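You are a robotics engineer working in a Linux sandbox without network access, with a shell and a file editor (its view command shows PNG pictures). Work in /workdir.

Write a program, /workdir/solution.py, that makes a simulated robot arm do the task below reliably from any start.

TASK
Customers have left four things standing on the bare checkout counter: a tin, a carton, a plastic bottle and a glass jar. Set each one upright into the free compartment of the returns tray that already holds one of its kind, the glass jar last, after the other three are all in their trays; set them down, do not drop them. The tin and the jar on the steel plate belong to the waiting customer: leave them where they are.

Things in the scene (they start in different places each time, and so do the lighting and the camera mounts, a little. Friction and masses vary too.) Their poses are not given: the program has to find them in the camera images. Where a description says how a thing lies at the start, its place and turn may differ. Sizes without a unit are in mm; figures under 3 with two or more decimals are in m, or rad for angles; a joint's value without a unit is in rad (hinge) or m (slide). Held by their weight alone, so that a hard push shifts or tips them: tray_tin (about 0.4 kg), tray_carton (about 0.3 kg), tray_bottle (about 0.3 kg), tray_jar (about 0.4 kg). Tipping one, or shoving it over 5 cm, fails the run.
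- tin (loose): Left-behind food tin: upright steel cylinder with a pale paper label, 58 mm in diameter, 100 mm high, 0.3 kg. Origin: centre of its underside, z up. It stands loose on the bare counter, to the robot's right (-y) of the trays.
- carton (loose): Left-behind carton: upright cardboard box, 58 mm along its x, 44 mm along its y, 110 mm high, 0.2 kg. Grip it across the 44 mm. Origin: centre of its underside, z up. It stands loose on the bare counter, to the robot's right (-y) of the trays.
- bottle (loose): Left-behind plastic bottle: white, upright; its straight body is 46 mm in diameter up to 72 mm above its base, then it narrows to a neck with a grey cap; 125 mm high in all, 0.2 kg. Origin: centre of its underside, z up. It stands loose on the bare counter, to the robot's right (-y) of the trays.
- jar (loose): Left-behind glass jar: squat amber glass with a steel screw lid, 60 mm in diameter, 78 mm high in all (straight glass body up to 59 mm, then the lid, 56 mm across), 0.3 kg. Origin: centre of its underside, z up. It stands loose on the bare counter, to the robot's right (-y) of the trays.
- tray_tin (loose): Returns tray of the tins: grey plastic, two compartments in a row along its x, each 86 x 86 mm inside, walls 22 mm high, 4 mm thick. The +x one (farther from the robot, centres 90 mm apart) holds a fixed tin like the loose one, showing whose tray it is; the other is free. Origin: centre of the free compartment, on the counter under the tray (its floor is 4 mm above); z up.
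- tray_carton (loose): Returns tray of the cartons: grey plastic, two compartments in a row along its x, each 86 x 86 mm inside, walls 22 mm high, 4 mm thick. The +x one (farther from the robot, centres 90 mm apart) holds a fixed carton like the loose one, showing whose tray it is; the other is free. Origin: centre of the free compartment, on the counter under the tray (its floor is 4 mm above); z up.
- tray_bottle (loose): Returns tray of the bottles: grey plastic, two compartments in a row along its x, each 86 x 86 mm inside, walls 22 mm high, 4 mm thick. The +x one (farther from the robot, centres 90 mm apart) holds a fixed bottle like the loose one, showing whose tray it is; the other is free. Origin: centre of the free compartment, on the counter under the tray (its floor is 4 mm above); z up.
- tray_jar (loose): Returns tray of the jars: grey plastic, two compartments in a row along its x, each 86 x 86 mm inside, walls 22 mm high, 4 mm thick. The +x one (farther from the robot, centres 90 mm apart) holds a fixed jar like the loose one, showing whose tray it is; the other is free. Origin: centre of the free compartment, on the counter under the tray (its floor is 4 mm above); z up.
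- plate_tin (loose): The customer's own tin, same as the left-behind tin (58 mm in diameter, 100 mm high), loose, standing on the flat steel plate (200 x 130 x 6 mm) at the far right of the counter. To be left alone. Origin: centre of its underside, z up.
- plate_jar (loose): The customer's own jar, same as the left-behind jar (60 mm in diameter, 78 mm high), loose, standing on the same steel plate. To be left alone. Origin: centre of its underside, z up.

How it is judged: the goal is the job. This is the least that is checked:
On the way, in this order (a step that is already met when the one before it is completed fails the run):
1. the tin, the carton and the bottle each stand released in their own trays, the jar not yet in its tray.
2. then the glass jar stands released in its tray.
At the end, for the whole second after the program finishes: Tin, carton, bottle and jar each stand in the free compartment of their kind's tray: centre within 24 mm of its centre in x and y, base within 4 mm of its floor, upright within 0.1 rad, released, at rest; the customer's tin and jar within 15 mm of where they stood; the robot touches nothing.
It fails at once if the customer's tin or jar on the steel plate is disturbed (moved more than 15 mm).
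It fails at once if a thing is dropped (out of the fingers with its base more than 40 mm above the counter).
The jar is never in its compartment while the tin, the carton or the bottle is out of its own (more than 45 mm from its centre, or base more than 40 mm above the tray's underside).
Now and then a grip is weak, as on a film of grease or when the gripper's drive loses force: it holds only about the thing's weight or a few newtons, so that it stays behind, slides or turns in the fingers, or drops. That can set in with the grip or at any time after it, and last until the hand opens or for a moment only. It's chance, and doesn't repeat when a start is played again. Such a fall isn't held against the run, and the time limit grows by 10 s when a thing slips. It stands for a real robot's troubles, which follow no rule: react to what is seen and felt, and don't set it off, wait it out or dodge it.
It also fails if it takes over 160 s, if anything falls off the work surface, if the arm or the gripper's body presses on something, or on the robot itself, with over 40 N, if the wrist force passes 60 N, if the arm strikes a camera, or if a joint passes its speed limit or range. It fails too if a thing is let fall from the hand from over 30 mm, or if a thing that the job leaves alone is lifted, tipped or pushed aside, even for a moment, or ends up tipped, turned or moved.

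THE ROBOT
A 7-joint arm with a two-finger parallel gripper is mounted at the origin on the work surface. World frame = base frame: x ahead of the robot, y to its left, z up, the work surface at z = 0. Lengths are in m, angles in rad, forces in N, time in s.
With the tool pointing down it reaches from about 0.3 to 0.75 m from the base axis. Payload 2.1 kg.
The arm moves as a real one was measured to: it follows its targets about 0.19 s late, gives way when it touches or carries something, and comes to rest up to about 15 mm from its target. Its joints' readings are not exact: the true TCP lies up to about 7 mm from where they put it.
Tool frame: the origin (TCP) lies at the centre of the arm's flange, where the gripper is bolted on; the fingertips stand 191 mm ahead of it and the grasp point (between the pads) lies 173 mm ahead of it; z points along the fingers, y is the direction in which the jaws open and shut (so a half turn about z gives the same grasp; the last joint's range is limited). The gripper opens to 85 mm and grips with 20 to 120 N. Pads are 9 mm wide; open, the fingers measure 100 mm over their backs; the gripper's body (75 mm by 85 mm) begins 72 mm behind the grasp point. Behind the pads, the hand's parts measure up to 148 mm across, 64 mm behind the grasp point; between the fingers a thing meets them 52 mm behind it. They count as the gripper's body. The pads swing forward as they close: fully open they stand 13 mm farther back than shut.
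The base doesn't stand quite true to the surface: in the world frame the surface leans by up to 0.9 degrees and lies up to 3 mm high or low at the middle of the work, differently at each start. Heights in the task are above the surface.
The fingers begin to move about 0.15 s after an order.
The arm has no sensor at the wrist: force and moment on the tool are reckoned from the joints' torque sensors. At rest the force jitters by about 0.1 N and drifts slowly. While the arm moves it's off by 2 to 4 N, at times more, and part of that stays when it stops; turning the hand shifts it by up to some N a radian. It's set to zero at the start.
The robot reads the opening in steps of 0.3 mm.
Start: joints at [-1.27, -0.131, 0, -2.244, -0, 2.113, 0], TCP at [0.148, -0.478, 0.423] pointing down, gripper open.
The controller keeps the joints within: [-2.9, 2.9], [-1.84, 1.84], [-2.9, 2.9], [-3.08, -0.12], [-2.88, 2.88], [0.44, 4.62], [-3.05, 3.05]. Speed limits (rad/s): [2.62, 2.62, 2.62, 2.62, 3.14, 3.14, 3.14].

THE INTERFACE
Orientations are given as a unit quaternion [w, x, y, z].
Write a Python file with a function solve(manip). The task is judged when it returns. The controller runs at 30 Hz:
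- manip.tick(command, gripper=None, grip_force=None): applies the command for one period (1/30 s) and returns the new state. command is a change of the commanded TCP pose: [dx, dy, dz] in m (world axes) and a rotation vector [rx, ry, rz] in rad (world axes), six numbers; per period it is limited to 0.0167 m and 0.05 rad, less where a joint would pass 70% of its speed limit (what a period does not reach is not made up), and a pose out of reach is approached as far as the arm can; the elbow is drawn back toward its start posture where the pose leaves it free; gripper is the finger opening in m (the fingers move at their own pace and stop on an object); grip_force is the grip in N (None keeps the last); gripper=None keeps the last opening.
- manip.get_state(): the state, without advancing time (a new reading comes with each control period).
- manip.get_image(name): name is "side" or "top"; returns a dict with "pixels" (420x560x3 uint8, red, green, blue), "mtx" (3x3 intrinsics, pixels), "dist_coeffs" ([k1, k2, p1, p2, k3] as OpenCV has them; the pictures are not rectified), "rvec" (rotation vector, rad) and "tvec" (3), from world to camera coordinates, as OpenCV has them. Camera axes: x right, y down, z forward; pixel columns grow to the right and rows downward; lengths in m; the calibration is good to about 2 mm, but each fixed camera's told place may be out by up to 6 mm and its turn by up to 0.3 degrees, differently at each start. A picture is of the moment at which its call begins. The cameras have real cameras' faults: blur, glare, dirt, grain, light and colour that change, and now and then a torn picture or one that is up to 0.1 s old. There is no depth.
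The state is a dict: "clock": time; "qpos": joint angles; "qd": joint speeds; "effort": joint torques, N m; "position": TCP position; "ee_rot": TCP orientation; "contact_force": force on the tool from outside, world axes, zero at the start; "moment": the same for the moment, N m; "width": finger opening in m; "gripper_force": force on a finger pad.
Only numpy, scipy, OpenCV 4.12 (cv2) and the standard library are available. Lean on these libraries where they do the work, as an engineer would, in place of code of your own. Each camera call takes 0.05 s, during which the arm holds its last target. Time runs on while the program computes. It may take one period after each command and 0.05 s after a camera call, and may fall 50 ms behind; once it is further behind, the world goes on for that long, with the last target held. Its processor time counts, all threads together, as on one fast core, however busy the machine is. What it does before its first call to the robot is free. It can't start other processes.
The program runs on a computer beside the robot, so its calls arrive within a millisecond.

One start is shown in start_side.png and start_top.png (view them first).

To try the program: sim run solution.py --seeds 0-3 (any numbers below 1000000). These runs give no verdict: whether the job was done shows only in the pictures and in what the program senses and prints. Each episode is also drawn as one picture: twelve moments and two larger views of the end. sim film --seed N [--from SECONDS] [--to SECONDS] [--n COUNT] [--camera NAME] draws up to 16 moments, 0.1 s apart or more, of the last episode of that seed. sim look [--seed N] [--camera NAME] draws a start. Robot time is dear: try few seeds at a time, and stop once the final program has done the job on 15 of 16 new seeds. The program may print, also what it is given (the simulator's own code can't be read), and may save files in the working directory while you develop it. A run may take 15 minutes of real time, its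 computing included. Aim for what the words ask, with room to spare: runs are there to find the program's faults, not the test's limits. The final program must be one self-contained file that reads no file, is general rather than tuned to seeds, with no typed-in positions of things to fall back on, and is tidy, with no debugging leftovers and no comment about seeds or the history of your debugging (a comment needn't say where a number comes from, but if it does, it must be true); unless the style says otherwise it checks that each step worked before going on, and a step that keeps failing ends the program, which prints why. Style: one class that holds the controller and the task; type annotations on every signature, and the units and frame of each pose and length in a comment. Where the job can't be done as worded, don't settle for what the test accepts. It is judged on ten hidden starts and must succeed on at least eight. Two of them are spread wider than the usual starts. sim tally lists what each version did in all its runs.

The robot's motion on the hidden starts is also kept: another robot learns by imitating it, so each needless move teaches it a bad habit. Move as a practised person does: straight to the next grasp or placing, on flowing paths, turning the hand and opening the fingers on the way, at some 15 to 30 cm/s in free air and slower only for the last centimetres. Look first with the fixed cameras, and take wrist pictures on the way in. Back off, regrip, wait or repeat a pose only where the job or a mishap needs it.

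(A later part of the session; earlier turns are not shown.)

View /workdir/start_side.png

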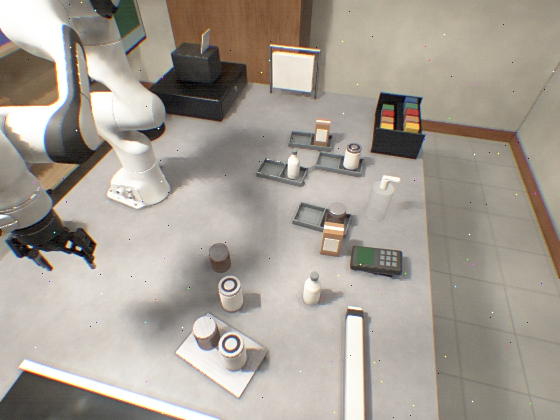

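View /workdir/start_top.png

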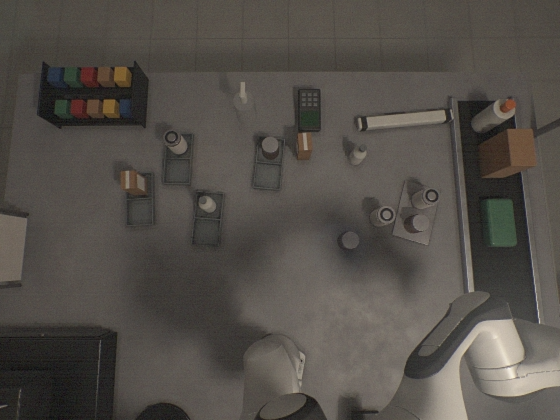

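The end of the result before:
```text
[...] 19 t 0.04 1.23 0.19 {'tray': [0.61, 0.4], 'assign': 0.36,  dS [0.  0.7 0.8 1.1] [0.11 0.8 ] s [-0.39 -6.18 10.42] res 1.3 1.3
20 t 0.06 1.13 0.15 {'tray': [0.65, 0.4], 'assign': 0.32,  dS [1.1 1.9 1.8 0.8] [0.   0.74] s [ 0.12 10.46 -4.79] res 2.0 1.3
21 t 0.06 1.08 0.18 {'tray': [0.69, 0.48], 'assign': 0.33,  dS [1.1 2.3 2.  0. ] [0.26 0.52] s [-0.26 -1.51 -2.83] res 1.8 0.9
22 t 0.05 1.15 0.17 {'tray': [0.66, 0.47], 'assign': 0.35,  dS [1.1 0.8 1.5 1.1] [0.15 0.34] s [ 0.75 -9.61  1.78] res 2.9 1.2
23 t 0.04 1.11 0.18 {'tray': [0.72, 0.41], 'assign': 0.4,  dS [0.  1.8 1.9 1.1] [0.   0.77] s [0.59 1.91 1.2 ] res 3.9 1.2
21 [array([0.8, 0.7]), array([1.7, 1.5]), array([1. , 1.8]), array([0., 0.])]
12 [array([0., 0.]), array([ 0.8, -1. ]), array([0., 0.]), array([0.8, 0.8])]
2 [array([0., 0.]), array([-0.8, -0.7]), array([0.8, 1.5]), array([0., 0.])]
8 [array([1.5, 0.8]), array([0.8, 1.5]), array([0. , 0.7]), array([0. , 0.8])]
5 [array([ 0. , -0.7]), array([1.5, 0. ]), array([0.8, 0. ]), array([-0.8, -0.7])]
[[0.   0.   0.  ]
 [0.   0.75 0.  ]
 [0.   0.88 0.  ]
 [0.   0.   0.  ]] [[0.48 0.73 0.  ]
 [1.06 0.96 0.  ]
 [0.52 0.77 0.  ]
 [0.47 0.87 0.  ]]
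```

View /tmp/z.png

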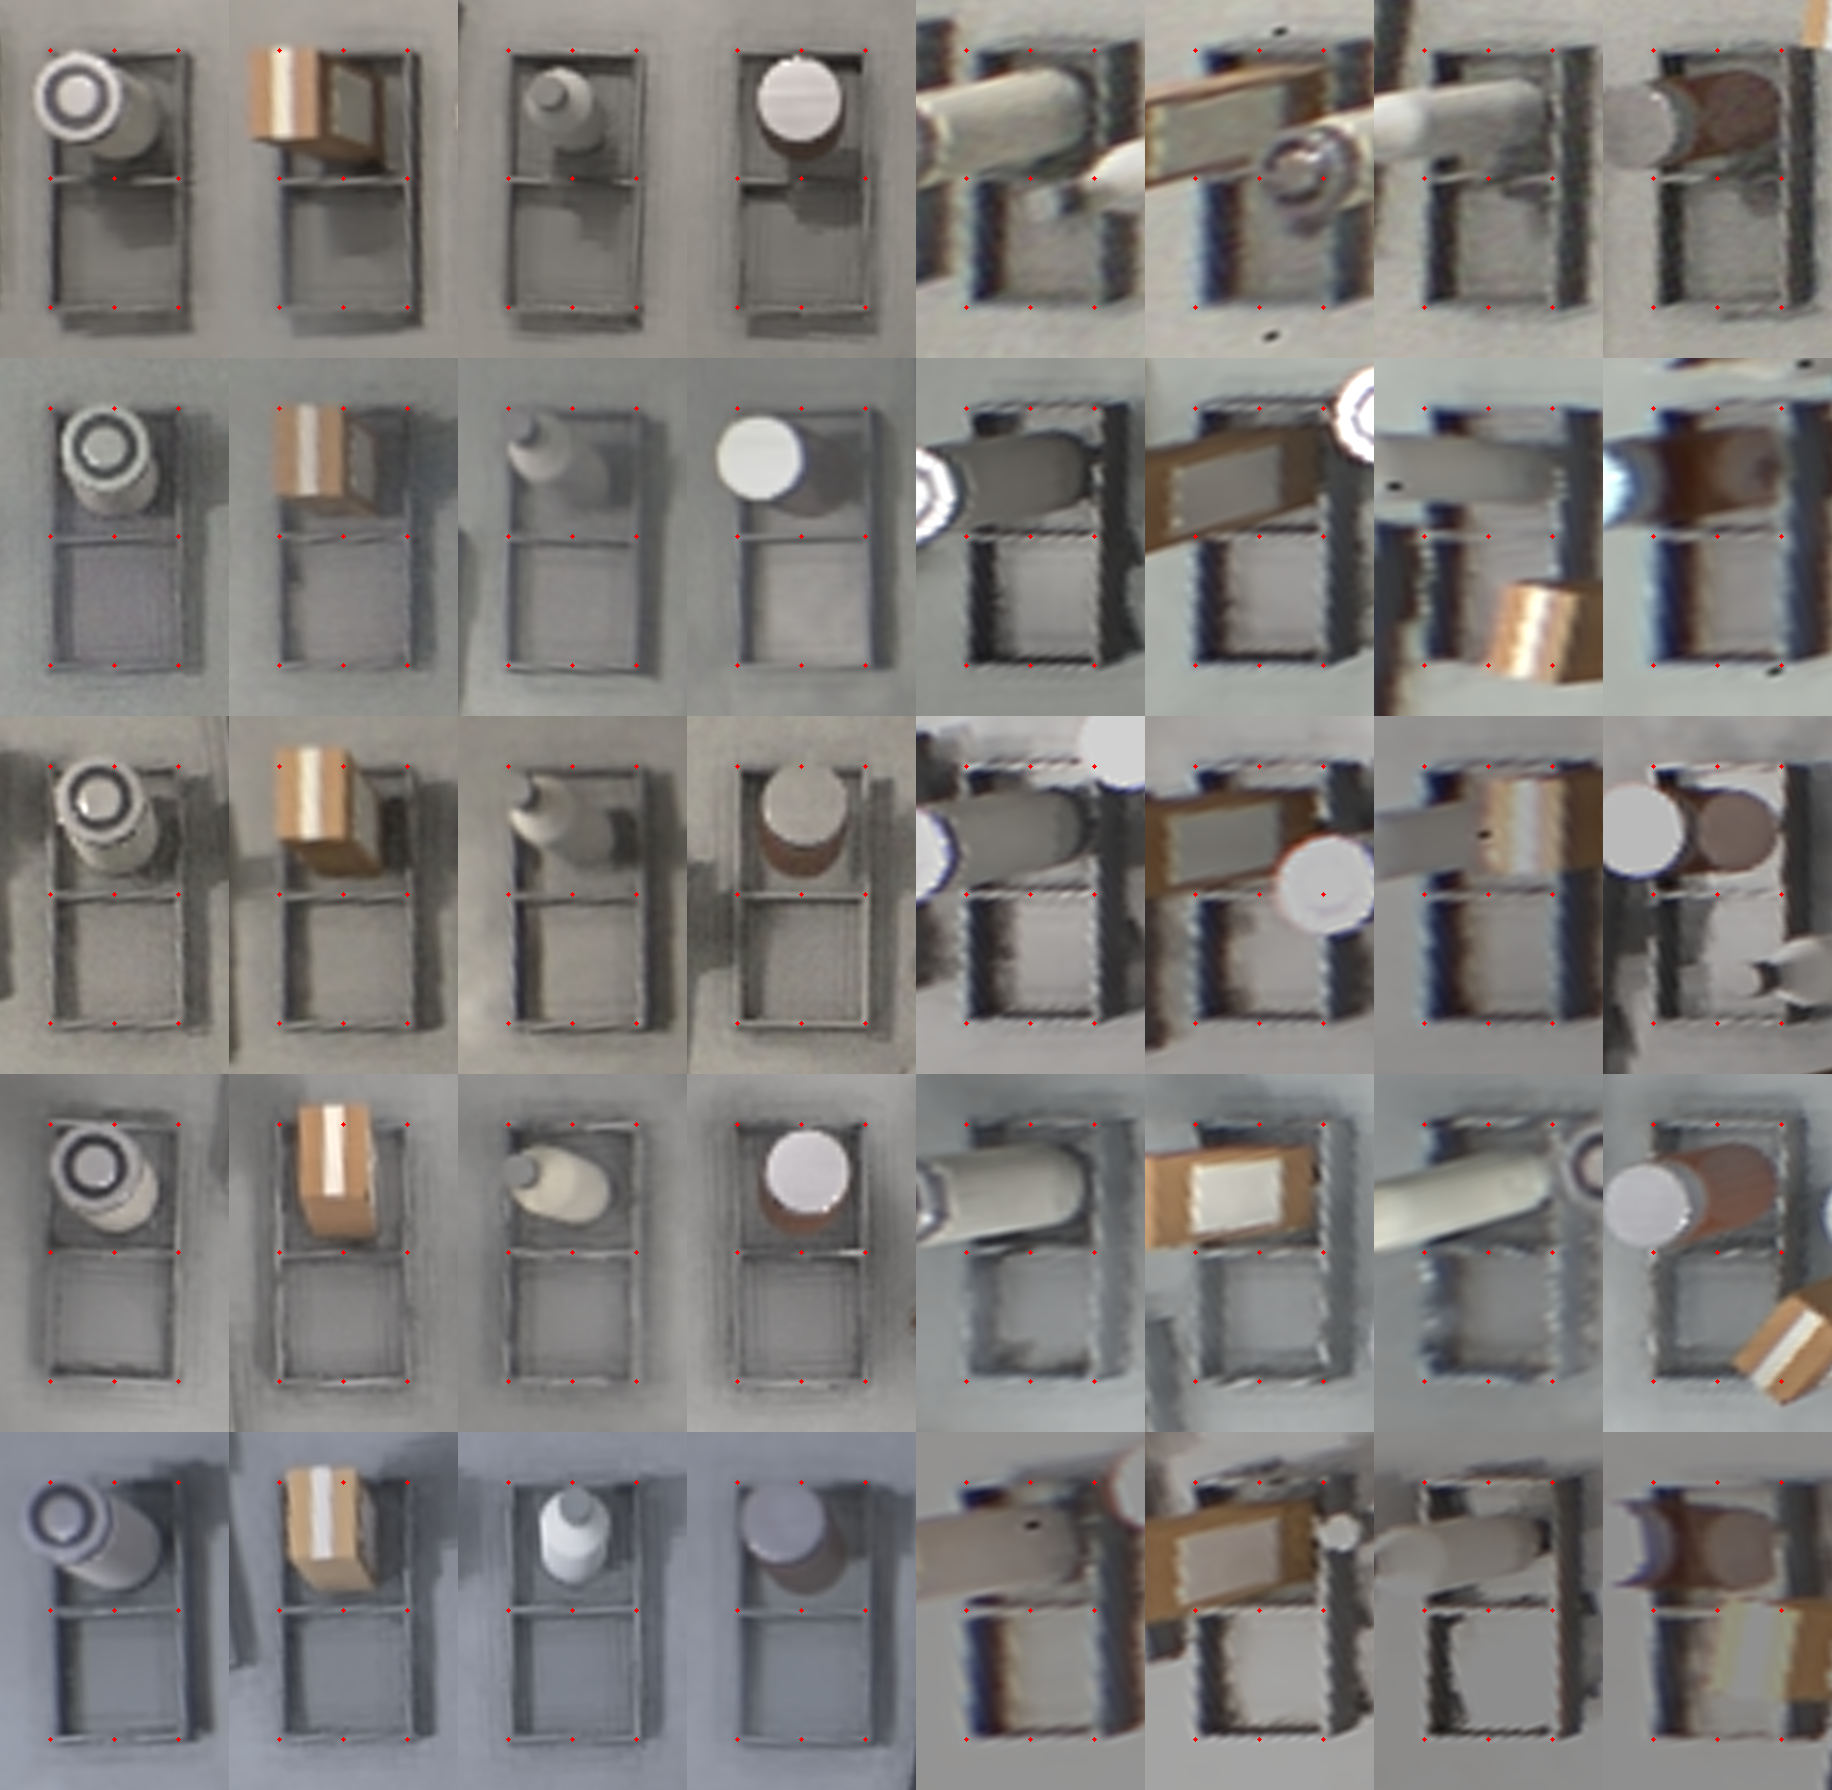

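```bash
cd /workdir; cat > part_v1.py <<'E'

PERIOD = 1 / 30
GRASP_DEPTH = 0.173
GRIP_HEIGHT = {"tin": 0.068, "carton": 0.078, "bottle": 0.077, "jar": 0.048}
FAST, NEAR, CREEP = 0.27, 0.13, 0.04
TURN_RATE = 1.1

def hand_rot(pose):
    return Rotation.from_euler("xyz", [np.pi, pose[4], pose[3]]).as_matrix()

def hand_points(opening):
    h = opening / 2
    rows = [(0.005, h + 0.008, -0.018), (0.005, h, -0.018), (0.008, h + 0.012, 0.02), (0.018, h/2 + 0.044, 0.04), (0.018, 0.074, 0.06), (0.018,0.03,0.052), (0.038, 0.02, 0.072), (0.02, 0.043, 0.072)]
    return np.array([(sx * x, sy * y, -b) for x, y, b in rows for sx in (-1, 1) for sy in (-1, 1)])

def posts(things):
    out = []
    for t in things:
        if t.kind == "tray":
            for x, y in itertools.product(np.linspace(-0.03, 0.12, 6), (-0.03, 0, 0.03)):
                out.append((*(t.pos + t.rot @ (x, y, 0))[:2], 0.022, t.pos[2] + 0.022))
        else:
            out.append((*t.pos[:2], RADIUS[t.kind], t.pos[2] + HEIGHT[t.kind]))
    return np.array(out)

def spacing(poses, points, obst):
    rot = Rotation.from_euler("xyz", np.column_stack([np.full(len(poses), np.pi), poses[:, 4], poses[:, 3]])).as_matrix()
    world = poses[:, None, :3] + np.einsum("nij,mj->nmi", rot, points)
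    side = np.hypot(world[..., :1] - obst[:, 0], world[..., 1:2] - obst[:, 1]) - obst[:, 2]
    return side, world[..., 2:] - obst[:, 3]

def clearance(poses, points, obst):
    side, above = spacing(poses, points, obst)
    return np.maximum(side, above).min(axis=(1, 2))

def route(start, goal, points, obst):
    u = np.linspace(0, 1, 25)
    span = goal - start
    normal = np.array([span[1], -span[0]]) / (np.hypot(*span[:2]) + 1e-9)
    if normal @ (start + goal)[:2] > 0: normal = -normal
    best = None
    for bow in np.linspace(0, 0.3, 7) * np.hypot(*span[:2]):
        path = start + u[:, None] * span
        path[:, :2] += np.outer(4 * u * (1 - u) * bow, normal)
        if bow and np.hypot(path[:, 0], path[:, 1]).min() < 0.33: break
        side, above = spacing(path, points, obst)
        need = path[:, 2] + np.where(side < 0.025, 0.03 - above, 0).max(axis=(1, 2)).clip(0)
        i, j = np.triu_indices(len(u), 1)
        w = (u[:, None] - u[i]) / (u[j] - u[i])
        path[:, 2] = np.where((w >= 0) & (w <= 1), need[i] + w * (need[j] - need[i]), 0).max(axis=1)
        full = np.vstack([start, path, goal])
        cost = np.linalg.norm(np.diff(full[:, :3], axis=0), axis=1).sum() + path[:, 2].max()
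        if best is None or cost < best[0]: best = cost, path
    return best[1]

def timed(start, legs):
    poses = np.array([start] + [p for p, _ in legs])
    step = np.diff(poses, axis=0)
    dur = np.maximum(np.linalg.norm(step[:, :3], axis=1) / [v for _, v in legs], np.linalg.norm(step[:, 3:], axis=1) / TURN_RATE)
    t = np.r_[0, np.cumsum(dur + 1e-6)]
    win = np.hanning(15)[1:-1]; win /= win.sum()
    ts = np.arange(-len(win) + 2, t[-1] / PERIOD + len(win)) * PERIOD
    return np.column_stack([np.convolve(np.interp(ts, t, c), win, "valid") for c in poses.T])

def raised(p, h): return p + np.array([0, 0, h, 0, 0])

class Sorter:
    def __init__(self, manip):
        self.m = manip; self.state = manip.get_state()
        self.tcp = self.state["position"].copy(); self.tcp_rot = Rotation.from_quat(self.state["ee_rot"], scalar_first=True)
        R = self.tcp_rot.as_matrix()
        self.pose = np.r_[self.tcp + R[:, 2] * GRASP_DEPTH, np.arctan2(R[1, 0], R[0, 0]), 0]
        self.hist = deque([self.pose] * 8, 8); self.trim = np.zeros(6); self.opening = 0.085
        self.log = []; self.pics = []; self.tag = ''
    def hand(self):
        r = Rotation.from_quat(self.state["ee_rot"], scalar_first=True)
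        return self.state["position"] + r.apply([0, 0, GRASP_DEPTH]), r
    def step(self, pose, trim=True):
        self.pose = pose; self.hist.append(pose)
        p, r = self.hand(); late = self.hist[1]
        err = np.r_[late[:3] - p, (Rotation.from_matrix(hand_rot(late)) * r.inv()).as_rotvec()]
        if trim:
            v = (self.hist[2] - self.hist[0]) / (2 * PERIOD)
            e = err.copy()
            e[:3] -= v[:3] * (v[:3] @ e[:3]) / (v[:3] @ v[:3] + 0.03 ** 2)
            e[3:] /= 1 + (np.linalg.norm(v[3:]) / 0.1) ** 2
            lim = np.array([0.02] * 3 + [0.04] * 3)
            self.trim = np.clip(self.trim + e * PERIOD * np.array([3.0] * 3 + [1.5] * 3), -lim, lim)
        rot = Rotation.from_rotvec(self.trim[3:]) * Rotation.from_matrix(hand_rot(pose))
        d = pose[:3] + self.trim[:3] - rot.apply([0, 0, GRASP_DEPTH]) - self.tcp
        w = (rot * self.tcp_rot.inv()).as_rotvec()
        d *= min(1, 0.016 / (np.linalg.norm(d) + 1e-9)); w *= min(1, 0.048 / (np.linalg.norm(w) + 1e-9))
        self.tcp += d; self.tcp_rot = Rotation.from_rotvec(w) * self.tcp_rot
        self.state = self.m.tick(np.r_[d, w], gripper=self.opening, grip_force=40)
        self.log.append((self.tag, self.state, pose, self.hand()[0], err, self.trim.copy()))
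    def snap(self, name):
        self.pics.append((name, self.state, self.m.get_image('side'), self.m.get_image('top')))
    def move(self, legs, guard=None, hook=None):
        path = timed(self.pose, legs); fz = deque(maxlen=12)
        for i, p in enumerate(list(path) + [path[-1]] * (6 if guard else 0)):
            self.step(p); fz.append(self.state["contact_force"][2])
            if hook: hook(i)
            if guard and len(fz) == 12 and min(fz[-1], fz[-2]) - np.median(list(fz)[:7]) > guard and self.hist[0][2] > self.hist[2][2] and gap(self.pose, path[-1]) < 0.003:
                q = self.pose.copy(); q[2] = self.hand()[0][2]; self.hist.extend([q] * 8); self.pose = q
                return True
        return False
    def hold(self, n):
        for _ in range(n): self.step(self.pose, False)
    def run(self):
        fr = {c: [] for c in ("top", "side")}
        for _ in range(3):
            for c in fr: fr[c].append(self.m.get_image(c))
        self.frames = fr
        views = [make_view(f, np.zeros(6)) for f in fr.values()]
        T, self.surface, self.errors = reconcile(views, identify(views))
        views = [corrected(v, e) for v, e in zip(views, self.errors)]
        T.update({"tray_" + k: fit_tray(views, T["sample_" + k]) for k in KINDS}); self.T0 = dict(T)
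        todo = ["tin", "carton", "bottle"]
        def plan(k):
            t = T[k]; obst = posts([x for n, x in T.items() if n != k])
            yaws = np.array([(t.yaw + np.pi / 2) % np.pi - np.pi / 2]) if k == "carton" else np.linspace(-1.5, 1.5, 21)
            P = np.array([[*(t.pos + UP * GRIP_HEIGHT[k]), y, 0] for y in yaws])
            c = clearance(P, hand_points(0.085), obst)
            i = (np.minimum(c, 0.025) - 0.004 * np.abs(yaws - T["tray_" + k].yaw)).argmax()
            return P[i], c[i]
        for n in range(4):
            k = max(todo, key=lambda k: min(plan(k)[1], 0.02) + 0.01 * T[k].pos[1]) if todo else "jar"
            if todo: todo.remove(k)
            g, c = plan(k); self.tag = k + ' reach'
            over = raised(g, HEIGHT[k] - GRIP_HEIGHT[k] + 0.045)
            up = raised(self.pose, 0 if n == 0 else self.rise)
            path = route(up, over, hand_points(0.085), posts(T.values()))
            def hook(i):
                if self.hand()[0][2] > up[2] - 0.02: self.opening = 0.085
            hit = self.move([(up, NEAR * 1.3)] + [(p, FAST) for p in path] + [(raised(g, 0.015), NEAR), (g, 0.06)], guard=5, hook=hook)
            e = (self.hand()[0] - g[:3]) * 1000
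            self.snap(k + ' pre')
            self.tag = k + ' close'; self.opening = 0.0; self.hold(14)
            print(k, 't %.1f clr %.0f yaw %.2f' % (self.state['clock'], c * 1000, g[3]), 'hit', hit, e.round(1), 'w %.1f f %.1f' % (self.state['width'] * 1000, self.state['gripper_force']))
            self.snap(k + ' closed'); gz = self.hand()[0][2] - T[k].pos[2]
            tray = T["tray_" + k]; del T[k]
            goal = np.r_[tray.pos + UP * (TRAY_FLOOR + gz), tray.yaw, 0]
            pts = np.vstack([hand_points(WIDTH[k]), [(RADIUS[k] * np.cos(a), RADIUS[k] * np.sin(a), gz) for a in np.arange(8) * np.pi / 4]])
            a, b = raised(self.pose, 0.045), raised(goal, 0.06)
            path = route(a, b, pts, posts(T.values()))
            self.tag = k + ' carry'
            hit = self.move([(a, NEAR)] + [(p, FAST) for p in path] + [(raised(goal, 0.025), NEAR * .8), (raised(goal, -0.012), CREEP)], guard=3.5)
            print('   place t %.1f top %.3f' % (self.state['clock'], path[:, 2].max() - gz), hit, ((self.hand()[0] - goal[:3]) * 1000).round(1), 'w %.1f f %.1f' % (self.state['width'] * 1000, self.state['gripper_force']))
            self.snap(k + ' down')
            self.tag = k + ' open'; self.opening = min(0.085, WIDTH[k] + 0.022); self.hold(9)
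            T[k] = Thing(k, tray.pos + UP * TRAY_FLOOR, tray.rot); self.rise = HEIGHT[k] - GRIP_HEIGHT[k] + 0.045
        self.tag = 'end'
        self.move([(raised(self.pose, 0.12), FAST), (np.array([0.25, -0.35, 0.25, -.5, 0]), FAST)]); self.hold(6)
        V = [make_view([self.m.get_image(c) for _ in range(2)], e) for c, e in zip(fr, self.errors)]
        for k in KINDS:
            f = refine(V, T[k], 0.018, 0.2); print('   final', k, ((f.pos - T[k].pos) * 1000).round(1)[:2], round(f.match, 2))

def solve(manip):
    import pickle, time
    cv2.setNumThreads(1); np.set_printoptions(suppress=True)
    s = Sorter(manip)
    try: s.run()
    finally:
        name = 'logs/%d.pkl' % (time.time() * 1000 % 1e8); print(name)
        pickle.dump(dict(log=s.log, pics=s.pics, frames=s.frames, T={k: (t.kind, t.pos, t.rot) for k, t in s.T0.items()}, errors=s.errors, surface=s.surface), open(name, 'wb'))
E
mkdir -p logs; cat part_vision.py part_v1.py > dev.py; sim run dev.py --seeds 0-2
```

```text
seed 0: ran (40.68 s, 0.28 s of it while the program computed)
  peaks (forces smoothed over 0.04 s; joint_speed as a share of its limit): {'wrist_N': 11.0, 'joint_speed': 0.34}
  printed:
    tin t 4.5 clr 24 yaw 0.90 hit False [ 2.   0.1 -3.6] w 57.0 f 45.1
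       place t 8.7 top 0.145 True [6.4 2.  3.4] w 57.0 f 46.1
    bottle t 13.7 clr 35 yaw -0.15 hit False [ 1.7 -2.5 -5.1] w 43.9 f 43.3
       place t 18.9 top 0.139 True [ 3.6  3.3 -1.7] w 43.9 f 44.1
    carton t 24.2 clr 7 yaw 0.21 hit False [ 2.9 -2.6 -5.9] w 43.1 f 40.8
       place t 28.1 top 0.145 True [ 0.5 -0.4  0. ] w 43.1 f 41.6
    jar t 31.6 clr 62 yaw -0.15 hit False [ 2.4 -1.1 -0.5] w 58.4 f 45.6
       place t 35.0 top 0.068 True [3.5 4.  0.3] w 58.4 f 46.4
       final tin [ 6.  -1.3] 0.7
       final carton [-1.3 -2. ] 0.81
       final bottle [ 5.3 -0.7] 0.45
       final jar [6.  0.7] 0.71
    logs/17850228.pkl
seed 1: ran (39.33 s, 0.26 s of it while the program computed)
  peaks (forces smoothed over 0.04 s; joint_speed as a share of its limit): {'wrist_N': 9.45, 'joint_speed': 0.32}
  printed:
    carton t 4.6 clr 49 yaw 0.27 hit False [ 2.4  0.8 -4.9] w 43.1 f 40.7
       place t 8.6 top 0.144 True [ 0.6 -0.4 -1.8] w 43.1 f 41.3
    tin t 13.5 clr 28 yaw -0.45 hit False [ 2.5 -2.9 -3.6] w 56.7 f 46.6
       place t 16.5 top 0.061 True [ 3.5  1.6 -0.9] w 56.7 f 45.2
    bottle t 20.9 clr 28 yaw 0.00 hit False [ 2.6 -3.8 -4.7] w 43.6 f 42.8
       place t 24.8 top 0.063 True [ 4.6  2.4 -3.8] w 43.6 f 43.1
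    jar t 29.0 clr 65 yaw 0.00 hit False [ 2.4 -1.9 -0.1] w 58.4 f 46.4
       place t 33.4 top 0.158 True [ 3.5  1.3 -2.1] w 58.4 f 46.7
       final tin [1.3 2.7] 0.82
       final carton [-1.3 -0.7] 0.77
       final bottle [3.3 2.7] 0.67
       final jar [ 3.3 -2. ] 0.61
    logs/17846084.pkl
seed 2: ran (38.31 s, 0.31 s of it while the program computed)
  peaks (forces smoothed over 0.04 s; joint_speed as a share of its limit): {'wrist_N': 10.58, 'joint_speed': 0.36}
  printed:
    bottle t 4.8 clr 36 yaw -0.15 hit False [ 1.7  0.4 -4.2] w 43.6 f 41.3
       place t 8.6 top 0.067 True [5.6 2.  2.4] w 43.6 f 42.1
    tin t 13.8 clr 27 yaw -0.60 hit False [ 2.3 -2.5 -5. ] w 56.7 f 44.3
       place t 17.2 top 0.108 True [5.  2.7 0.4] w 56.7 f 45.6
    carton t 21.9 clr 15 yaw 0.40 hit False [ 1.3 -3.  -2.8] w 43.1 f 40.6
       place t 26.8 top 0.147 True [ 0.7 -1.2  2.4] w 43.1 f 41.2
    jar t 31.0 clr 44 yaw 0.00 hit False [ 0.1 -1.3 -0.2] w 58.1 f 45.8
       place t 33.5 top 0.065 True [ 6.4 -0.1  0.1] w 58.1 f 46.2
       final tin [5.3 1.3] 0.76
       final carton [-2.  -5.3] 0.67
       final bottle [7.3 3.3] 0.36
       final jar [4.7 0.7] 0.82
    logs/17842880.pkl
seed 0 drawn, picture: /workdir/pics/film_28_0.png
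seed 1 drawn, picture: /workdir/pics/film_28_1.png
seed 2 drawn, picture: /workdir/pics/film_28_2.png
3 run
```

View /workdir/pics/film_28_0.png

```bash
cd /workdir; cat > showlog.py <<'E'
import pickle,sys,numpy as np
np.set_printoptions(suppress=True,linewidth=220)
d=pickle.load(open(sys.argv[1],'rb')); a,b,k=float(sys.argv[2]),float(sys.argv[3]),int(sys.argv[4])
f=lambda v,s=1,n=1:' '.join(('%6.'+str(n)+'f')%(x*s) for x in v)
for tag,s,pose,p,err,trim in [l for l in d['log'] if a<=l[1]['clock']<=b][::k]:
    print('%5.2f %-12s'%(s['clock'],tag),f(p,1000,0),'|e',f(err,1000,0),'|tr',f(trim,1000,0),'|F',f(s['contact_force']),'|M',f(s['moment'],1,2),'|w %.1f %.0f'%(s['width']*1000,s['gripper_force']))
E
python3 showlog.py logs/17850228.pkl 2.5 14.3 3
```

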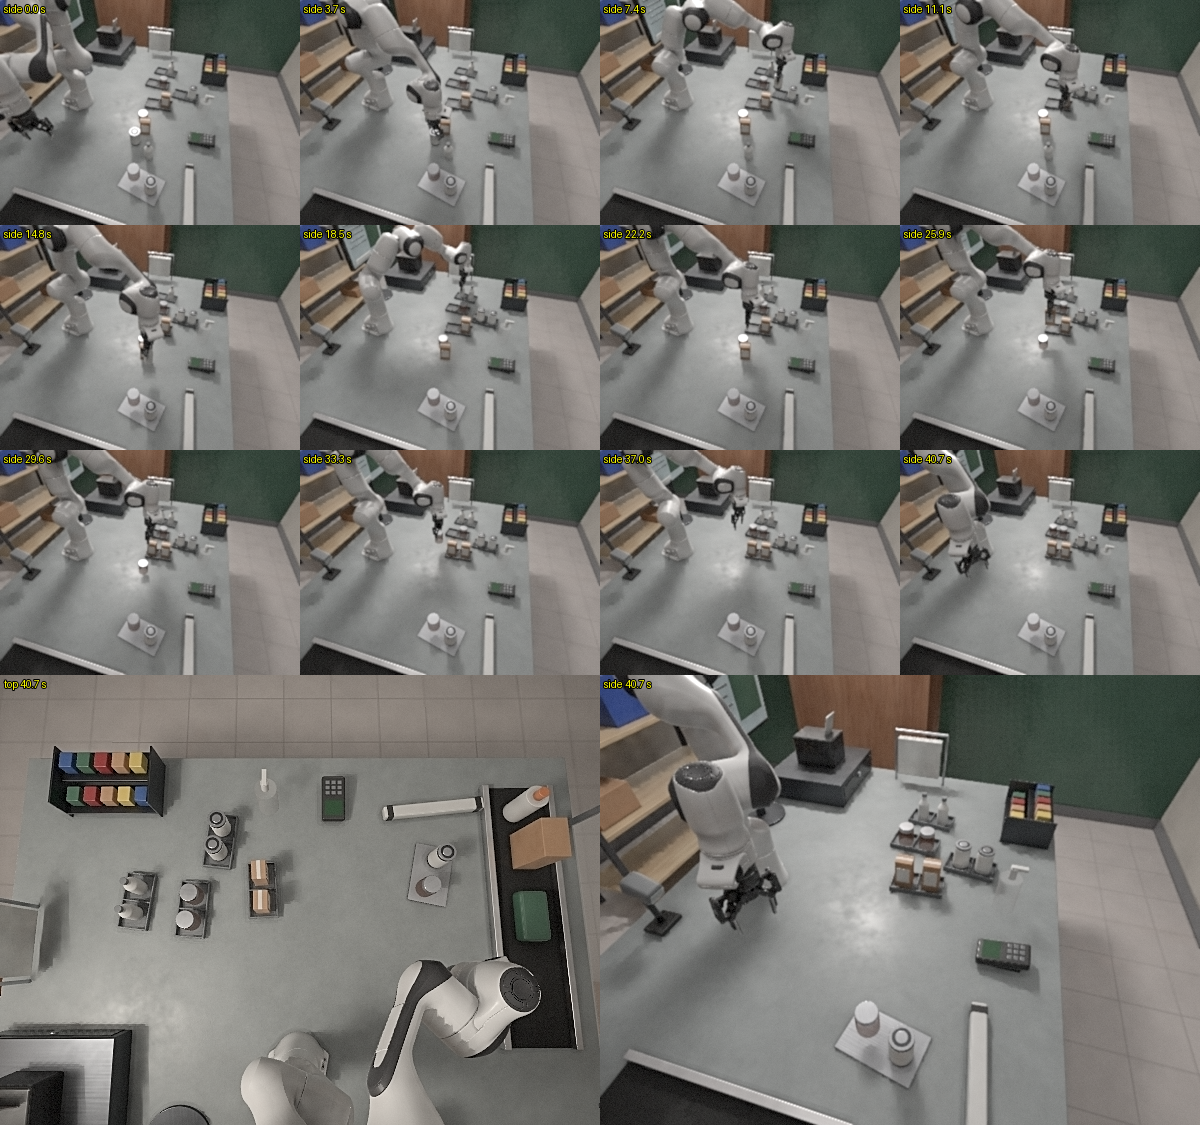

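```text
 2.52 tin reach       394   -272    168 |e      8     -2     -0      5     -8     40 |tr      2     -3     -4      1     -0      1 |F   -6.6   -4.5   -0.3 |M  -0.76   1.17   0.34 |w 85.1 0
 2.62 tin reach       410   -260    162 |e      8     -2      0      1     -5     42 |tr      3     -5     -4      1     -0      1 |F   -6.5   -4.3   -0.4 |M  -0.75   1.18   0.36 |w 85.1 0
 2.72 tin reach       428   -247    157 |e      7     -1      0     -3     -2     45 |tr      4     -6     -3      1     -0      1 |F   -7.1   -4.4   -1.5 |M  -0.87   1.29   0.43 |w 85.1 0
 2.82 tin reach       444   -236    153 |e      6      0     -1     -6     -1     48 |tr      5     -7     -3      1     -0      1 |F   -6.3   -5.6    0.6 |M  -0.99   1.21   0.44 |w 85.1 0
 2.92 tin reach       458   -227    147 |e      4      1     -2     -6      0     52 |tr      6     -7     -3      1     -0      1 |F   -5.1   -4.9   -0.2 |M  -0.94   1.04   0.41 |w 85.1 0
 3.02 tin reach       466   -223    137 |e      1      1     -3     -7      1     47 |tr      6     -7     -3      0     -0      1 |F   -5.5   -6.3   -0.7 |M  -1.17   1.03   0.45 |w 85.1 0
 3.12 tin reach       470   -221    125 |e     -2     -0     -4     -8      2     33 |tr      5     -8     -3     -0     -0      5 |F   -5.6   -6.0   -0.8 |M  -1.14   1.06   0.45 |w 85.1 0
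 3.22 tin reach       471   -222    112 |e     -4      1     -4     -9      0     22 |tr      5     -7     -3     -1      0      8 |F   -6.0   -6.4    0.4 |M  -1.11   1.13   0.45 |w 85.1 0
 3.32 tin reach       471   -224     99 |e     -4      2     -3    -10     -1     16 |tr      3     -7     -3     -3     -0     11 |F   -6.7   -6.5   -0.3 |M  -1.11   1.25   0.47 |w 85.1 0
 3.42 tin reach       471   -226     87 |e     -4      4     -3    -10     -2     12 |tr      2     -6     -3     -4     -0     13 |F   -6.8   -6.8   -1.2 |M  -1.22   1.20   0.48 |w 85.1 0
 3.52 tin reach       471   -226     77 |e     -4      4     -1    -11     -4      9 |tr      1     -4     -3     -6     -1     15 |F   -6.7   -5.9   -0.8 |M  -1.06   1.22   0.46 |w 85.1 0
 3.62 tin reach       470   -225     69 |e     -3      4      1    -11     -5      5 |tr     -0     -3     -3     -8     -2     16 |F   -6.3   -7.9   -2.3 |M  -1.45   1.10   0.51 |w 85.1 0
 3.72 tin reach       470   -223     65 |e     -3      2      2    -11     -6      1 |tr     -1     -2     -3     -9     -2     16 |F   -6.0   -6.8   -1.8 |M  -1.25   1.06   0.47 |w 85.1 0
 3.82 tin reach       469   -222     64 |e     -2      1      3    -10     -6     -1 |tr     -2     -2     -2    -11     -3     16 |F   -5.6   -7.3   -0.9 |M  -1.32   1.02   0.47 |w 85.1 0
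 3.92 tin reach       469   -221     63 |e     -2      0      3     -8     -5     -3 |tr     -2     -2     -1    -12     -4     16 |F   -6.2   -6.9   -0.7 |M  -1.24   1.12   0.48 |w 85.1 0
 4.12 tin close       469   -221     63 |e     -2      0      4     -6     -5     -5 |tr     -2     -2     -1    -12     -4     16 |F   -6.4   -6.5   -0.3 |M  -1.15   1.16   0.46 |w 85.1 0
 4.22 tin close       469   -222     63 |e     -2      0      4     -5     -5     -5 |tr     -2     -2     -1    -12     -4     16 |F   -6.0   -6.1   -0.6 |M  -1.09   1.10   0.44 |w 79.0 0
 4.32 tin close       469   -222     63 |e     -2      1      4     -4     -6     -4 |tr     -2     -2     -1    -12     -4     16 |F   -5.9   -6.3   -1.1 |M  -1.14   1.06   0.43 |w 64.2 0
 4.42 tin close       470   -223     64 |e     -3      1      3     -1     -4     -5 |tr     -2     -2     -1    -12     -4     16 |F   -6.4   -6.4   -2.9 |M  -1.17   1.08   0.46 |w 57.0 45
 4.62 tin carry       469   -222     63 |e     -2      1      3     -0     -4     -5 |tr     -2     -2     -1    -12     -4     15 |F   -7.1   -6.8    1.9 |M  -1.10   1.26   0.48 |w 57.0 46
 4.72 tin carry       469   -222     63 |e     -1      1      3      1     -6     -6 |tr     -3     -2      0    -12     -5     14 |F   -6.6   -6.6    1.1 |M  -1.05   1.17   0.48 |w 57.0 46
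 4.82 tin carry       469   -222     63 |e     -1      1      3      2     -6     -6 |tr     -3     -1      1    -12     -6     14 |F   -6.1   -6.9   -1.1 |M  -1.16   1.04   0.47 |w 57.0 46
 4.92 tin carry       469   -222     64 |e     -1      1      5      2     -6     -6 |tr     -4     -1      2    -12     -7     13 |F   -6.2   -6.8   -3.2 |M  -1.19   1.15   0.45 |w 57.0 45
 5.02 tin carry       470   -223     66 |e     -2      2      8      5     -4     -6 |tr     -4     -1      2    -11     -8     12 |F   -7.0   -6.4   -4.6 |M  -1.14   1.26   0.46 |w 57.0 45
 5.12 tin carry       471   -225     74 |e     -4      3     13     11      4     -6 |tr     -5      0      3    -10     -7     11 |F   -6.6   -7.2   -4.1 |M  -1.26   1.18   0.46 |w 57.0 45
 5.22 tin carry       471   -225     86 |e     -4      4     16     14      5     -5 |tr     -6      1      3     -8     -7     10 |F   -5.9   -7.4   -2.9 |M  -1.21   1.13   0.43 |w 57.0 45
 5.32 tin carry       469   -223    103 |e     -2      4     17     15      3     -4 |tr     -7      2      3     -6     -6      9 |F   -5.7   -6.5   -6.1 |M  -1.19   0.99   0.39 |w 57.0 45
 5.42 tin carry       469   -218    126 |e      0      4     18     13     -1     -9 |tr     -8      2      3     -5     -6      9 |F   -7.4   -7.5   -4.2 |M  -1.32   1.30   0.49 |w 57.0 45
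 5.52 tin carry       470   -213    152 |e      2      4     18     11     -2    -18 |tr     -8      2      3     -4     -6      8 |F   -6.2   -8.2   -2.7 |M  -1.36   1.10   0.45 |w 57.0 45
 5.62 tin carry       473   -204    178 |e      2      5     15     12      1    -21 |tr     -8      2      3     -3     -6      7 |F   -7.5   -7.9   -2.0 |M  -1.35   1.31   0.47 |w 57.0 45
 5.72 tin carry       479   -189    196 |e      3      7      9     15      8    -23 |tr     -8      1      4     -3     -6      7 |F   -5.3   -8.3   -1.3 |M  -1.34   0.96   0.36 |w 57.0 45
 5.82 tin carry       486   -167    205 |e      4      9      2     17     15    -28 |tr     -8      1      5     -3     -6      7 |F   -7.3   -6.9   -1.7 |M  -1.14   1.32   0.42 |w 57.0 45
 5.92 tin carry       494   -140    206 |e      5      8     -0     17     17    -35 |tr     -7      1      5     -3     -6      7 |F   -5.8   -8.2   -3.2 |M  -1.42   1.14   0.43 |w 57.0 45
 6.02 tin carry       502   -112    206 |e      6      5      0     17     18    -39 |tr     -6      1      5     -3     -6      6 |F   -7.2   -5.2   -3.3 |M  -0.93   1.35   0.40 |w 57.0 45
 6.12 tin carry       510    -85    206 |e      8      3      1     17     18    -41 |tr     -5      0      5     -3     -6      6 |F   -6.6   -5.6   -3.6 |M  -1.03   1.22   0.37 |w 57.0 45
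 6.22 tin carry       519    -59    208 |e      9      2      0     14     20    -41 |tr     -3     -0      5     -3     -6      6 |F   -6.1   -6.5   -3.4 |M  -1.11   1.13   0.35 |w 57.0 45
 6.32 tin carry       528    -34    209 |e      9      2     -0     10     23    -39 |tr     -1     -1      5     -3     -6      6 |F   -7.2   -4.7   -2.2 |M  -0.76   1.32   0.36 |w 57.0 45
 6.42 tin carry       539     -9    211 |e      8      2     -1      3     24    -37 |tr      1     -2      5     -3     -6      6 |F   -8.4   -4.9   -3.2 |M  -0.89   1.53   0.43 |w 57.0 45
 6.52 tin carry       549     16    212 |e      7      2     -2     -4     25    -35 |tr      3     -3      4     -3     -5      5 |F   -6.5   -4.5   -3.5 |M  -0.80   1.18   0.33 |w 57.0 45
 6.62 tin carry       560     41    212 |e      5      3     -2     -8     25    -33 |tr      4     -3      3     -3     -5      5 |F   -7.2   -3.3   -2.6 |M  -0.60   1.35   0.36 |w 57.0 45
 6.72 tin carry       570     66    212 |e      4      4     -2    -11     24    -33 |tr      5     -3      3     -3     -5      5 |F   -6.9   -3.8   -3.2 |M  -0.69   1.33   0.36 |w 57.0 45
 6.82 tin carry       580     90    211 |e      4      5     -1    -12     23    -33 |tr      6     -3      2     -3     -5      5 |F   -6.7   -4.0   -3.6 |M  -0.74   1.26   0.34 |w 57.0 45
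 6.92 tin carry       590    115    211 |e      3      5     -1    -13     22    -33 |tr      6     -4      2     -3     -5      5 |F   -6.9   -3.1   -2.8 |M  -0.57   1.25   0.33 |w 57.0 45
 7.02 tin carry       599    141    210 |e      3      5     -0    -15     20    -33 |tr      7     -4      2     -3     -5      5 |F   -6.0   -3.5   -3.4 |M  -0.67   1.13   0.28 |w 57.0 45
 7.12 tin carry       607    166    208 |e      4      5     -0    -17     19    -34 |tr      7     -4      2     -3     -5      4 |F   -6.0   -1.6   -1.8 |M  -0.33   1.11   0.29 |w 57.0 45
 7.22 tin carry       616    188    203 |e      3      4     -2    -19     20    -35 |tr      8     -4      2     -3     -5      4 |F   -5.8   -1.2   -1.8 |M  -0.29   1.06   0.28 |w 57.0 45
 7.32 tin carry       623    208    191 |e      3      4     -5    -20     18    -33 |tr      8     -4      2     -3     -4      4 |F   -5.9   -2.5   -1.8 |M  -0.49   1.09   0.26 |w 57.0 45
 7.42 tin carry       628    225    174 |e      5      5     -7    -18      8    -30 |tr      9     -5      2     -4     -4      4 |F   -6.8   -3.0   -2.6 |M  -0.57   1.20   0.27 |w 57.0 45
 7.52 tin carry       632    240    154 |e      7      8     -7    -14     -5    -29 |tr     10     -5      2     -4     -4      3 |F   -5.2   -1.2   -2.8 |M  -0.23   0.94   0.24 |w 57.0 45
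 7.62 tin carry       637    253    136 |e      8      9     -4    -11    -15    -29 |tr     11     -4      3     -4     -5      3 |F   -4.7   -0.8   -3.5 |M  -0.20   0.83   0.20 |w 57.0 45
 7.72 tin carry       642    261    119 |e      6      7     -1    -10    -19    -27 |tr     13     -3      3     -4     -6      1 |F   -5.1   -0.7   -4.1 |M  -0.22   0.90   0.22 |w 57.0 45
 7.82 tin carry       646    264    107 |e      2      5      1     -8    -21    -21 |tr     14     -1      4     -6     -8     -2 |F   -5.3   -2.7   -3.0 |M  -0.48   0.93   0.21 |w 57.0 45
 7.92 tin carry       649    264     98 |e     -1      4      2     -6    -19    -15 |tr     14     -0      4     -7    -11     -4 |F   -4.7   -0.8   -3.5 |M  -0.18   0.83   0.21 |w 57.0 45
 8.02 tin carry       652    264     92 |e     -4      4      1     -3    -16    -10 |tr     13      1      4     -7    -14     -6 |F   -5.3   -1.7   -2.5 |M  -0.23   0.93   0.22 |w 57.0 45
 8.12 tin carry       653    265     88 |e     -6      3      1     -1    -12     -7 |tr     11      2      4     -7    -16     -7 |F   -5.1   -1.6   -2.8 |M  -0.23   0.91   0.21 |w 57.0 45
 8.22 tin carry       653    266     84 |e     -6      2     -0      2     -9     -6 |tr      9      3      4     -7    -17     -8 |F   -6.1   -1.8   -2.3 |M  -0.25   1.06   0.24 |w 57.0 45
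 8.32 tin carry       653    268     82 |e     -6      1     -1      4     -5     -5 |tr      8      3      4     -7    -18     -9 |F   -6.4   -2.0   -1.5 |M  -0.27   1.11   0.24 |w 57.0 45
 8.42 tin carry       653    269     79 |e     -7     -1     -2      6     -1     -5 |tr      6      3      4     -6    -19    -10 |F   -6.7   -1.9   -2.0 |M  -0.27   1.18   0.25 |w 57.0 45
 8.52 tin carry       653    270     75 |e     -6     -2     -3      8      2     -5 |tr      4      3      3     -5    -19    -11 |F   -5.2   -1.9   -2.4 |M  -0.29   0.93   0.19 |w 57.0 45
 8.62 tin carry       653    270     73 |e     -6     -2     -4      9      6     -5 |tr      2      2      3     -4    -18    -11 |F   -6.8   -2.7    4.8 |M  -0.34   1.48   0.23 |w 57.0 46
 8.82 tin open        653    270     73 |e     -6     -2      0      9      9     -4 |tr      1      2      3     -3    -18    -12 |F   -7.5   -2.3    6.1 |M  -0.31   1.68   0.26 |w 57.0 46
 8.92 tin open        653    270     73 |e     -6     -2     -0      8     10     -3 |tr      1      2      3     -3    -18    -12 |F   -5.9   -1.5   -1.1 |M  -0.24   1.10   0.22 |w 58.4 1
 9.02 tin open        653    269     73 |e     -6     -2      0      9     10     -2 |tr      1      2      3     -3    -18    -12 |F   -6.5   -2.3   -0.2 |M  -0.37   1.20   0.23 |w 72.8 0
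 9.12 bottle reach    653    269     73 |e     -6     -1      0     10     10     -1 |tr      0      2      3     -2    -17    -12 |F   -6.6   -2.6   -0.5 |M  -0.42   1.20   0.23 |w 80.1 0
 9.22 bottle reach    653    269     72 |e     -6     -1      0     11      9      1 |tr     -2      1      3     -0    -15    -12 |F   -6.4   -2.5   -0.3 |M  -0.37   1.17   0.23 |w 80.1 0
 9.32 bottle reach    652    269     73 |e     -5     -1      1     10      9      3 |tr     -3      1      3      1    -14    -11 |F   -6.0   -1.9   -0.1 |M  -0.26   1.10   0.22 |w 80.1 0
 9.42 bottle reach    652    270     76 |e     -5     -2      2      8     10      6 |tr     -5      1      3      2    -12    -11 |F   -6.1   -2.6   -2.2 |M  -0.47   1.16   0.21 |w 80.1 0
 9.52 bottle reach    653    271     85 |e     -6     -3      5      4     16      8 |tr     -7     -0      3      3    -10     -9 |F   -5.4   -2.1   -2.3 |M  -0.40   1.03   0.18 |w 80.1 0
 9.62 bottle reach    654    271     99 |e     -8     -3      8     -2     25     12 |tr     -9     -1      3      3     -7     -8 |F   -4.7   -2.2   -1.7 |M  -0.39   0.95   0.17 |w 80.1 0
 9.72 bottle reach    653    270    116 |e     -7     -3      8     -3     27     15 |tr    -11     -2      3      3     -3     -6 |F   -5.4   -1.7   -1.9 |M  -0.34   1.03   0.20 |w 80.1 0
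 9.82 bottle reach    652    267    135 |e     -6     -2      6     -2     26     15 |tr    -13     -2      3      2      1     -4 |F   -4.5   -0.3    0.5 |M  -0.08   0.87   0.19 |w 80.1 0
 9.92 bottle reach    649    258    149 |e     -5     -3      3      0     26     13 |tr    -14     -2      3      2      5     -2 |F   -5.1   -0.6    1.9 |M  -0.15   0.91   0.18 |w 80.1 0
10.02 bottle reach    646    240    157 |e     -5     -7     -1      4     26      9 |tr    -15     -2      3      3      9     -0 |F   -6.7    0.2   -0.5 |M  -0.11   1.22   0.27 |w 84.5 0
10.12 bottle reach    642    213    160 |e     -4     -9     -1      8     19      8 |tr    -16     -2      2      4     12      1 |F   -4.1   -0.3   -1.5 |M  -0.13   0.84   0.17 |w 85.1 0
10.22 bottle reach    636    183    161 |e     -3     -5     -0     13      5      8 |tr    -17     -2      2      5     14      2 |F   -5.3   -2.4   -1.2 |M  -0.43   0.95   0.17 |w 85.1 0
10.32 bottle reach    630    152    161 |e     -1     -1      1     16    -10      8 |tr    -17     -2      2      8     13      3 |F   -5.7   -2.3   -0.2 |M  -0.30   1.03   0.21 |w 85.1 0
10.42 bottle reach    624    123    162 |e      2      2      2     17    -20      8 |tr    -17     -2      3     10     10      5 |F   -5.4   -1.9   -0.3 |M  -0.28   0.95   0.20 |w 85.1 0
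10.52 bottle reach    619     95    163 |e      3      3      2     15    -23      7 |tr    -16     -2      3     13      7      6 |F   -5.9   -1.5   -1.3 |M  -0.24   1.05   0.23 |w 85.1 0
10.62 bottle reach    614     69    164 |e      4      3      1     12    -23      6 |tr    -15     -2      4     15      4      7 |F   -6.0   -1.4   -0.3 |M  -0.17   1.07   0.24 |w 85.1 0
10.72 bottle reach    610     42    165 |e      5      3      1     10    -21      4 |tr    -14     -3      4     16      0      7 |F   -6.2   -1.9    1.6 |M  -0.21   1.07   0.24 |w 85.1 0
10.82 bottle reach    605     15    166 |e      5      4     -0      8    -19      3 |tr    -13     -3      4     17     -3      8 |F   -5.7   -2.2    0.4 |M  -0.28   0.98   0.22 |w 85.1 0
10.92 bottle reach    601    -12    167 |e      5      4     -1      5    -17      3 |tr    -11     -3      4     18     -5      8 |F   -5.3   -1.1   -1.5 |M  -0.20   0.98   0.23 |w 85.1 0
11.02 bottle reach    598    -40    168 |e      5      5     -1      3    -15      2 |tr    -10     -3      4     19     -8      9 |F   -5.6   -2.0   -0.5 |M  -0.32   1.00   0.22 |w 85.1 0
11.12 bottle reach    594    -67    168 |e      5      5     -1      2    -13      2 |tr     -9     -3      3     19    -10      9 |F   -6.5   -2.1   -1.2 |M  -0.36   1.15   0.25 |w 85.1 0
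11.22 bottle reach    590    -93    169 |e      5      5     -1      0    -11      1 |tr     -8     -3      3     19    -11      9 |F   -6.4   -1.7   -1.7 |M  -0.36   1.13   0.27 |w 85.1 0
11.32 bottle reach    586   -120    169 |e      5      5     -1     -1    -10      1 |tr     -6     -4      2     19    -13      9 |F   -4.7   -2.2   -1.0 |M  -0.37   0.85   0.18 |w 85.1 0
11.42 bottle reach    580   -146    169 |e      6      5     -1     -2     -8      1 |tr     -5     -4      2     19    -14      9 |F   -5.1   -2.1   -1.3 |M  -0.35   0.92   0.21 |w 85.1 0
11.52 bottle reach    574   -172    170 |e      8      4     -1     -4     -6      0 |tr     -3     -4      2     18    -15     10 |F   -5.3   -1.5   -0.6 |M  -0.23   0.94   0.22 |w 85.1 0
11.62 bottle reach    569   -197    172 |e     10      3     -2     -4     -1      0 |tr     -0     -4      1     18    -15     10 |F   -6.1   -1.4   -0.2 |M  -0.20   1.07   0.24 |w 85.1 0
11.72 bottle reach    567   -224    174 |e      9      2     -4     -2      7      0 |tr      2     -5      0     17    -15     10 |F   -4.4   -1.5   -0.2 |M  -0.22   0.78   0.16 |w 85.1 0
11.82 bottle reach    566   -250    174 |e      7      1     -5      1     15      0 |tr      4     -5     -1     17    -13     10 |F   -5.9   -1.3   -0.4 |M  -0.18   1.05   0.24 |w 85.1 0
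11.92 bottle reach    565   -274    172 |e      4      1     -5      4     21      1 |tr      6     -5     -2     18    -10     10 |F   -4.5   -1.5    0.4 |M  -0.15   0.86   0.18 |w 85.1 0
12.02 bottle reach    564   -291    166 |e      2      3     -4      5     21      2 |tr      6     -5     -4     19     -7     10 |F   -6.3   -4.8   -0.6 |M  -0.73   1.15   0.21 |w 85.1 0
12.12 bottle reach    563   -298    154 |e      2      7     -3      2     12      2 |tr      7     -3     -5     19     -4     10 |F   -5.2   -2.6    0.4 |M  -0.32   0.93   0.20 |w 85.1 0
12.22 bottle reach    563   -298    140 |e      3      7     -3     -3     -2      1 |tr      8     -1     -5     19     -4     11 |F   -6.2   -2.2    0.0 |M  -0.32   1.11   0.25 |w 85.1 0
12.32 bottle reach    565   -294    125 |e      1      4     -1     -6     -9     -5 |tr      8      1     -5     18     -5     10 |F   -5.3   -0.7   -0.2 |M  -0.10   0.96   0.24 |w 85.1 0
12.42 bottle reach    569   -290    112 |e     -2      0      0     -7    -11    -12 |tr      8      1     -5     17     -7      9 |F   -6.5   -1.5   -1.3 |M  -0.35   1.15   0.28 |w 85.1 0
12.52 bottle reach    571   -289     99 |e     -5     -2      1     -7    -11    -18 |tr      7      1     -5     16     -9      6 |F   -4.9   -1.1   -1.0 |M  -0.25   0.89   0.22 |w 85.1 0
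12.62 bottle reach    572   -289     88 |e     -7     -2      1     -6    -11    -19 |tr      5      0     -5     15    -10      3 |F   -5.7   -1.5   -0.6 |M  -0.29   1.03   0.25 |w 85.1 0
12.72 bottle reach    571   -290     79 |e     -6     -1      2     -5    -10    -17 |tr      3     -0     -5     14    -12      1 |F   -5.1   -1.2   -0.9 |M  -0.20   0.92   0.22 |w 85.1 0
12.82 bottle reach    569   -292     73 |e     -5      0      3     -5     -9    -14 |tr      1     -0     -5     14    -13     -1 |F   -4.7   -1.1   -0.7 |M  -0.17   0.82   0.20 |w 85.1 0
12.92 bottle reach    568   -293     70 |e     -3      2      4     -5     -7    -10 |tr      0     -0     -4     13    -14     -3 |F   -5.8   -2.6   -0.2 |M  -0.42   1.01   0.21 |w 85.1 0
13.02 bottle reach    567   -293     69 |e     -2      2      5     -6     -6     -8 |tr     -0      1     -3     12    -15     -5 |F   -4.7   -2.7   -0.2 |M  -0.44   0.85   0.17 |w 85.1 0
13.22 bottle close    568   -293     68 |e     -2      2      5     -7     -4     -7 |tr     -1      1     -2     11    -16     -5 |F   -4.9   -2.3   -0.0 |M  -0.38   0.89   0.19 |w 85.1 0
13.32 bottle close    568   -292     68 |e     -3      2      5     -8     -1     -8 |tr     -1      1     -2     11    -16     -5 |F   -5.9   -2.9   -0.0 |M  -0.49   1.07   0.23 |w 85.1 0
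13.42 bottle close    568   -292     68 |e     -3      1      5     -9     -0     -8 |tr     -1      1     -2     11    -16     -5 |F   -6.6   -2.2   -0.2 |M  -0.37   1.18   0.27 |w 74.2 0
13.52 bottle close    568   -292     68 |e     -3      1      5    -10      0     -8 |tr     -1      1     -2     11    -16     -5 |F   -6.9   -1.8   -0.1 |M  -0.32   1.23   0.29 |w 59.2 0
13.62 bottle close    569   -292     68 |e     -3      1      5    -12      1     -8 |tr     -1      1     -2     11    -16     -5 |F  -12.2    0.1   25.0 |M   0.31   2.84   0.29 |w 44.5 31
13.82 bottle carry    568   -291     69 |e     -3      0      5    -14      3     -7 |tr     -1      1     -1     10    -15     -6 |F   -5.3   -2.1   -2.1 |M  -0.41   0.92   0.23 |w 43.9 43
13.92 bottle carry    568   -291     69 |e     -3      0      5    -15      4     -7 |tr     -2      1      1      8    -15     -7 |F   -5.9   -1.8   -1.0 |M  -0.38   1.08   0.24 |w 43.9 44
14.02 bottle carry    568   -291     69 |e     -3      0      5    -15      4     -6 |tr     -3      1      2      5    -14     -8 |F   -5.7   -1.4   -2.8 |M  -0.28   1.04   0.24 |w 43.9 43
14.12 bottle carry    568   -291     70 |e     -3     -0      7    -16      5     -4 |tr     -4      1      3      3    -13     -9 |F   -6.1   -1.4   -3.3 |M  -0.24   1.11   0.26 |w 43.9 43
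14.22 bottle carry    570   -291     76 |e     -4      0     10    -13     10     -2 |tr     -5      1      3      1    -12     -9 |F   -6.3   -1.5   -3.9 |M  -0.27   1.18   0.27 |w 43.9 43
```

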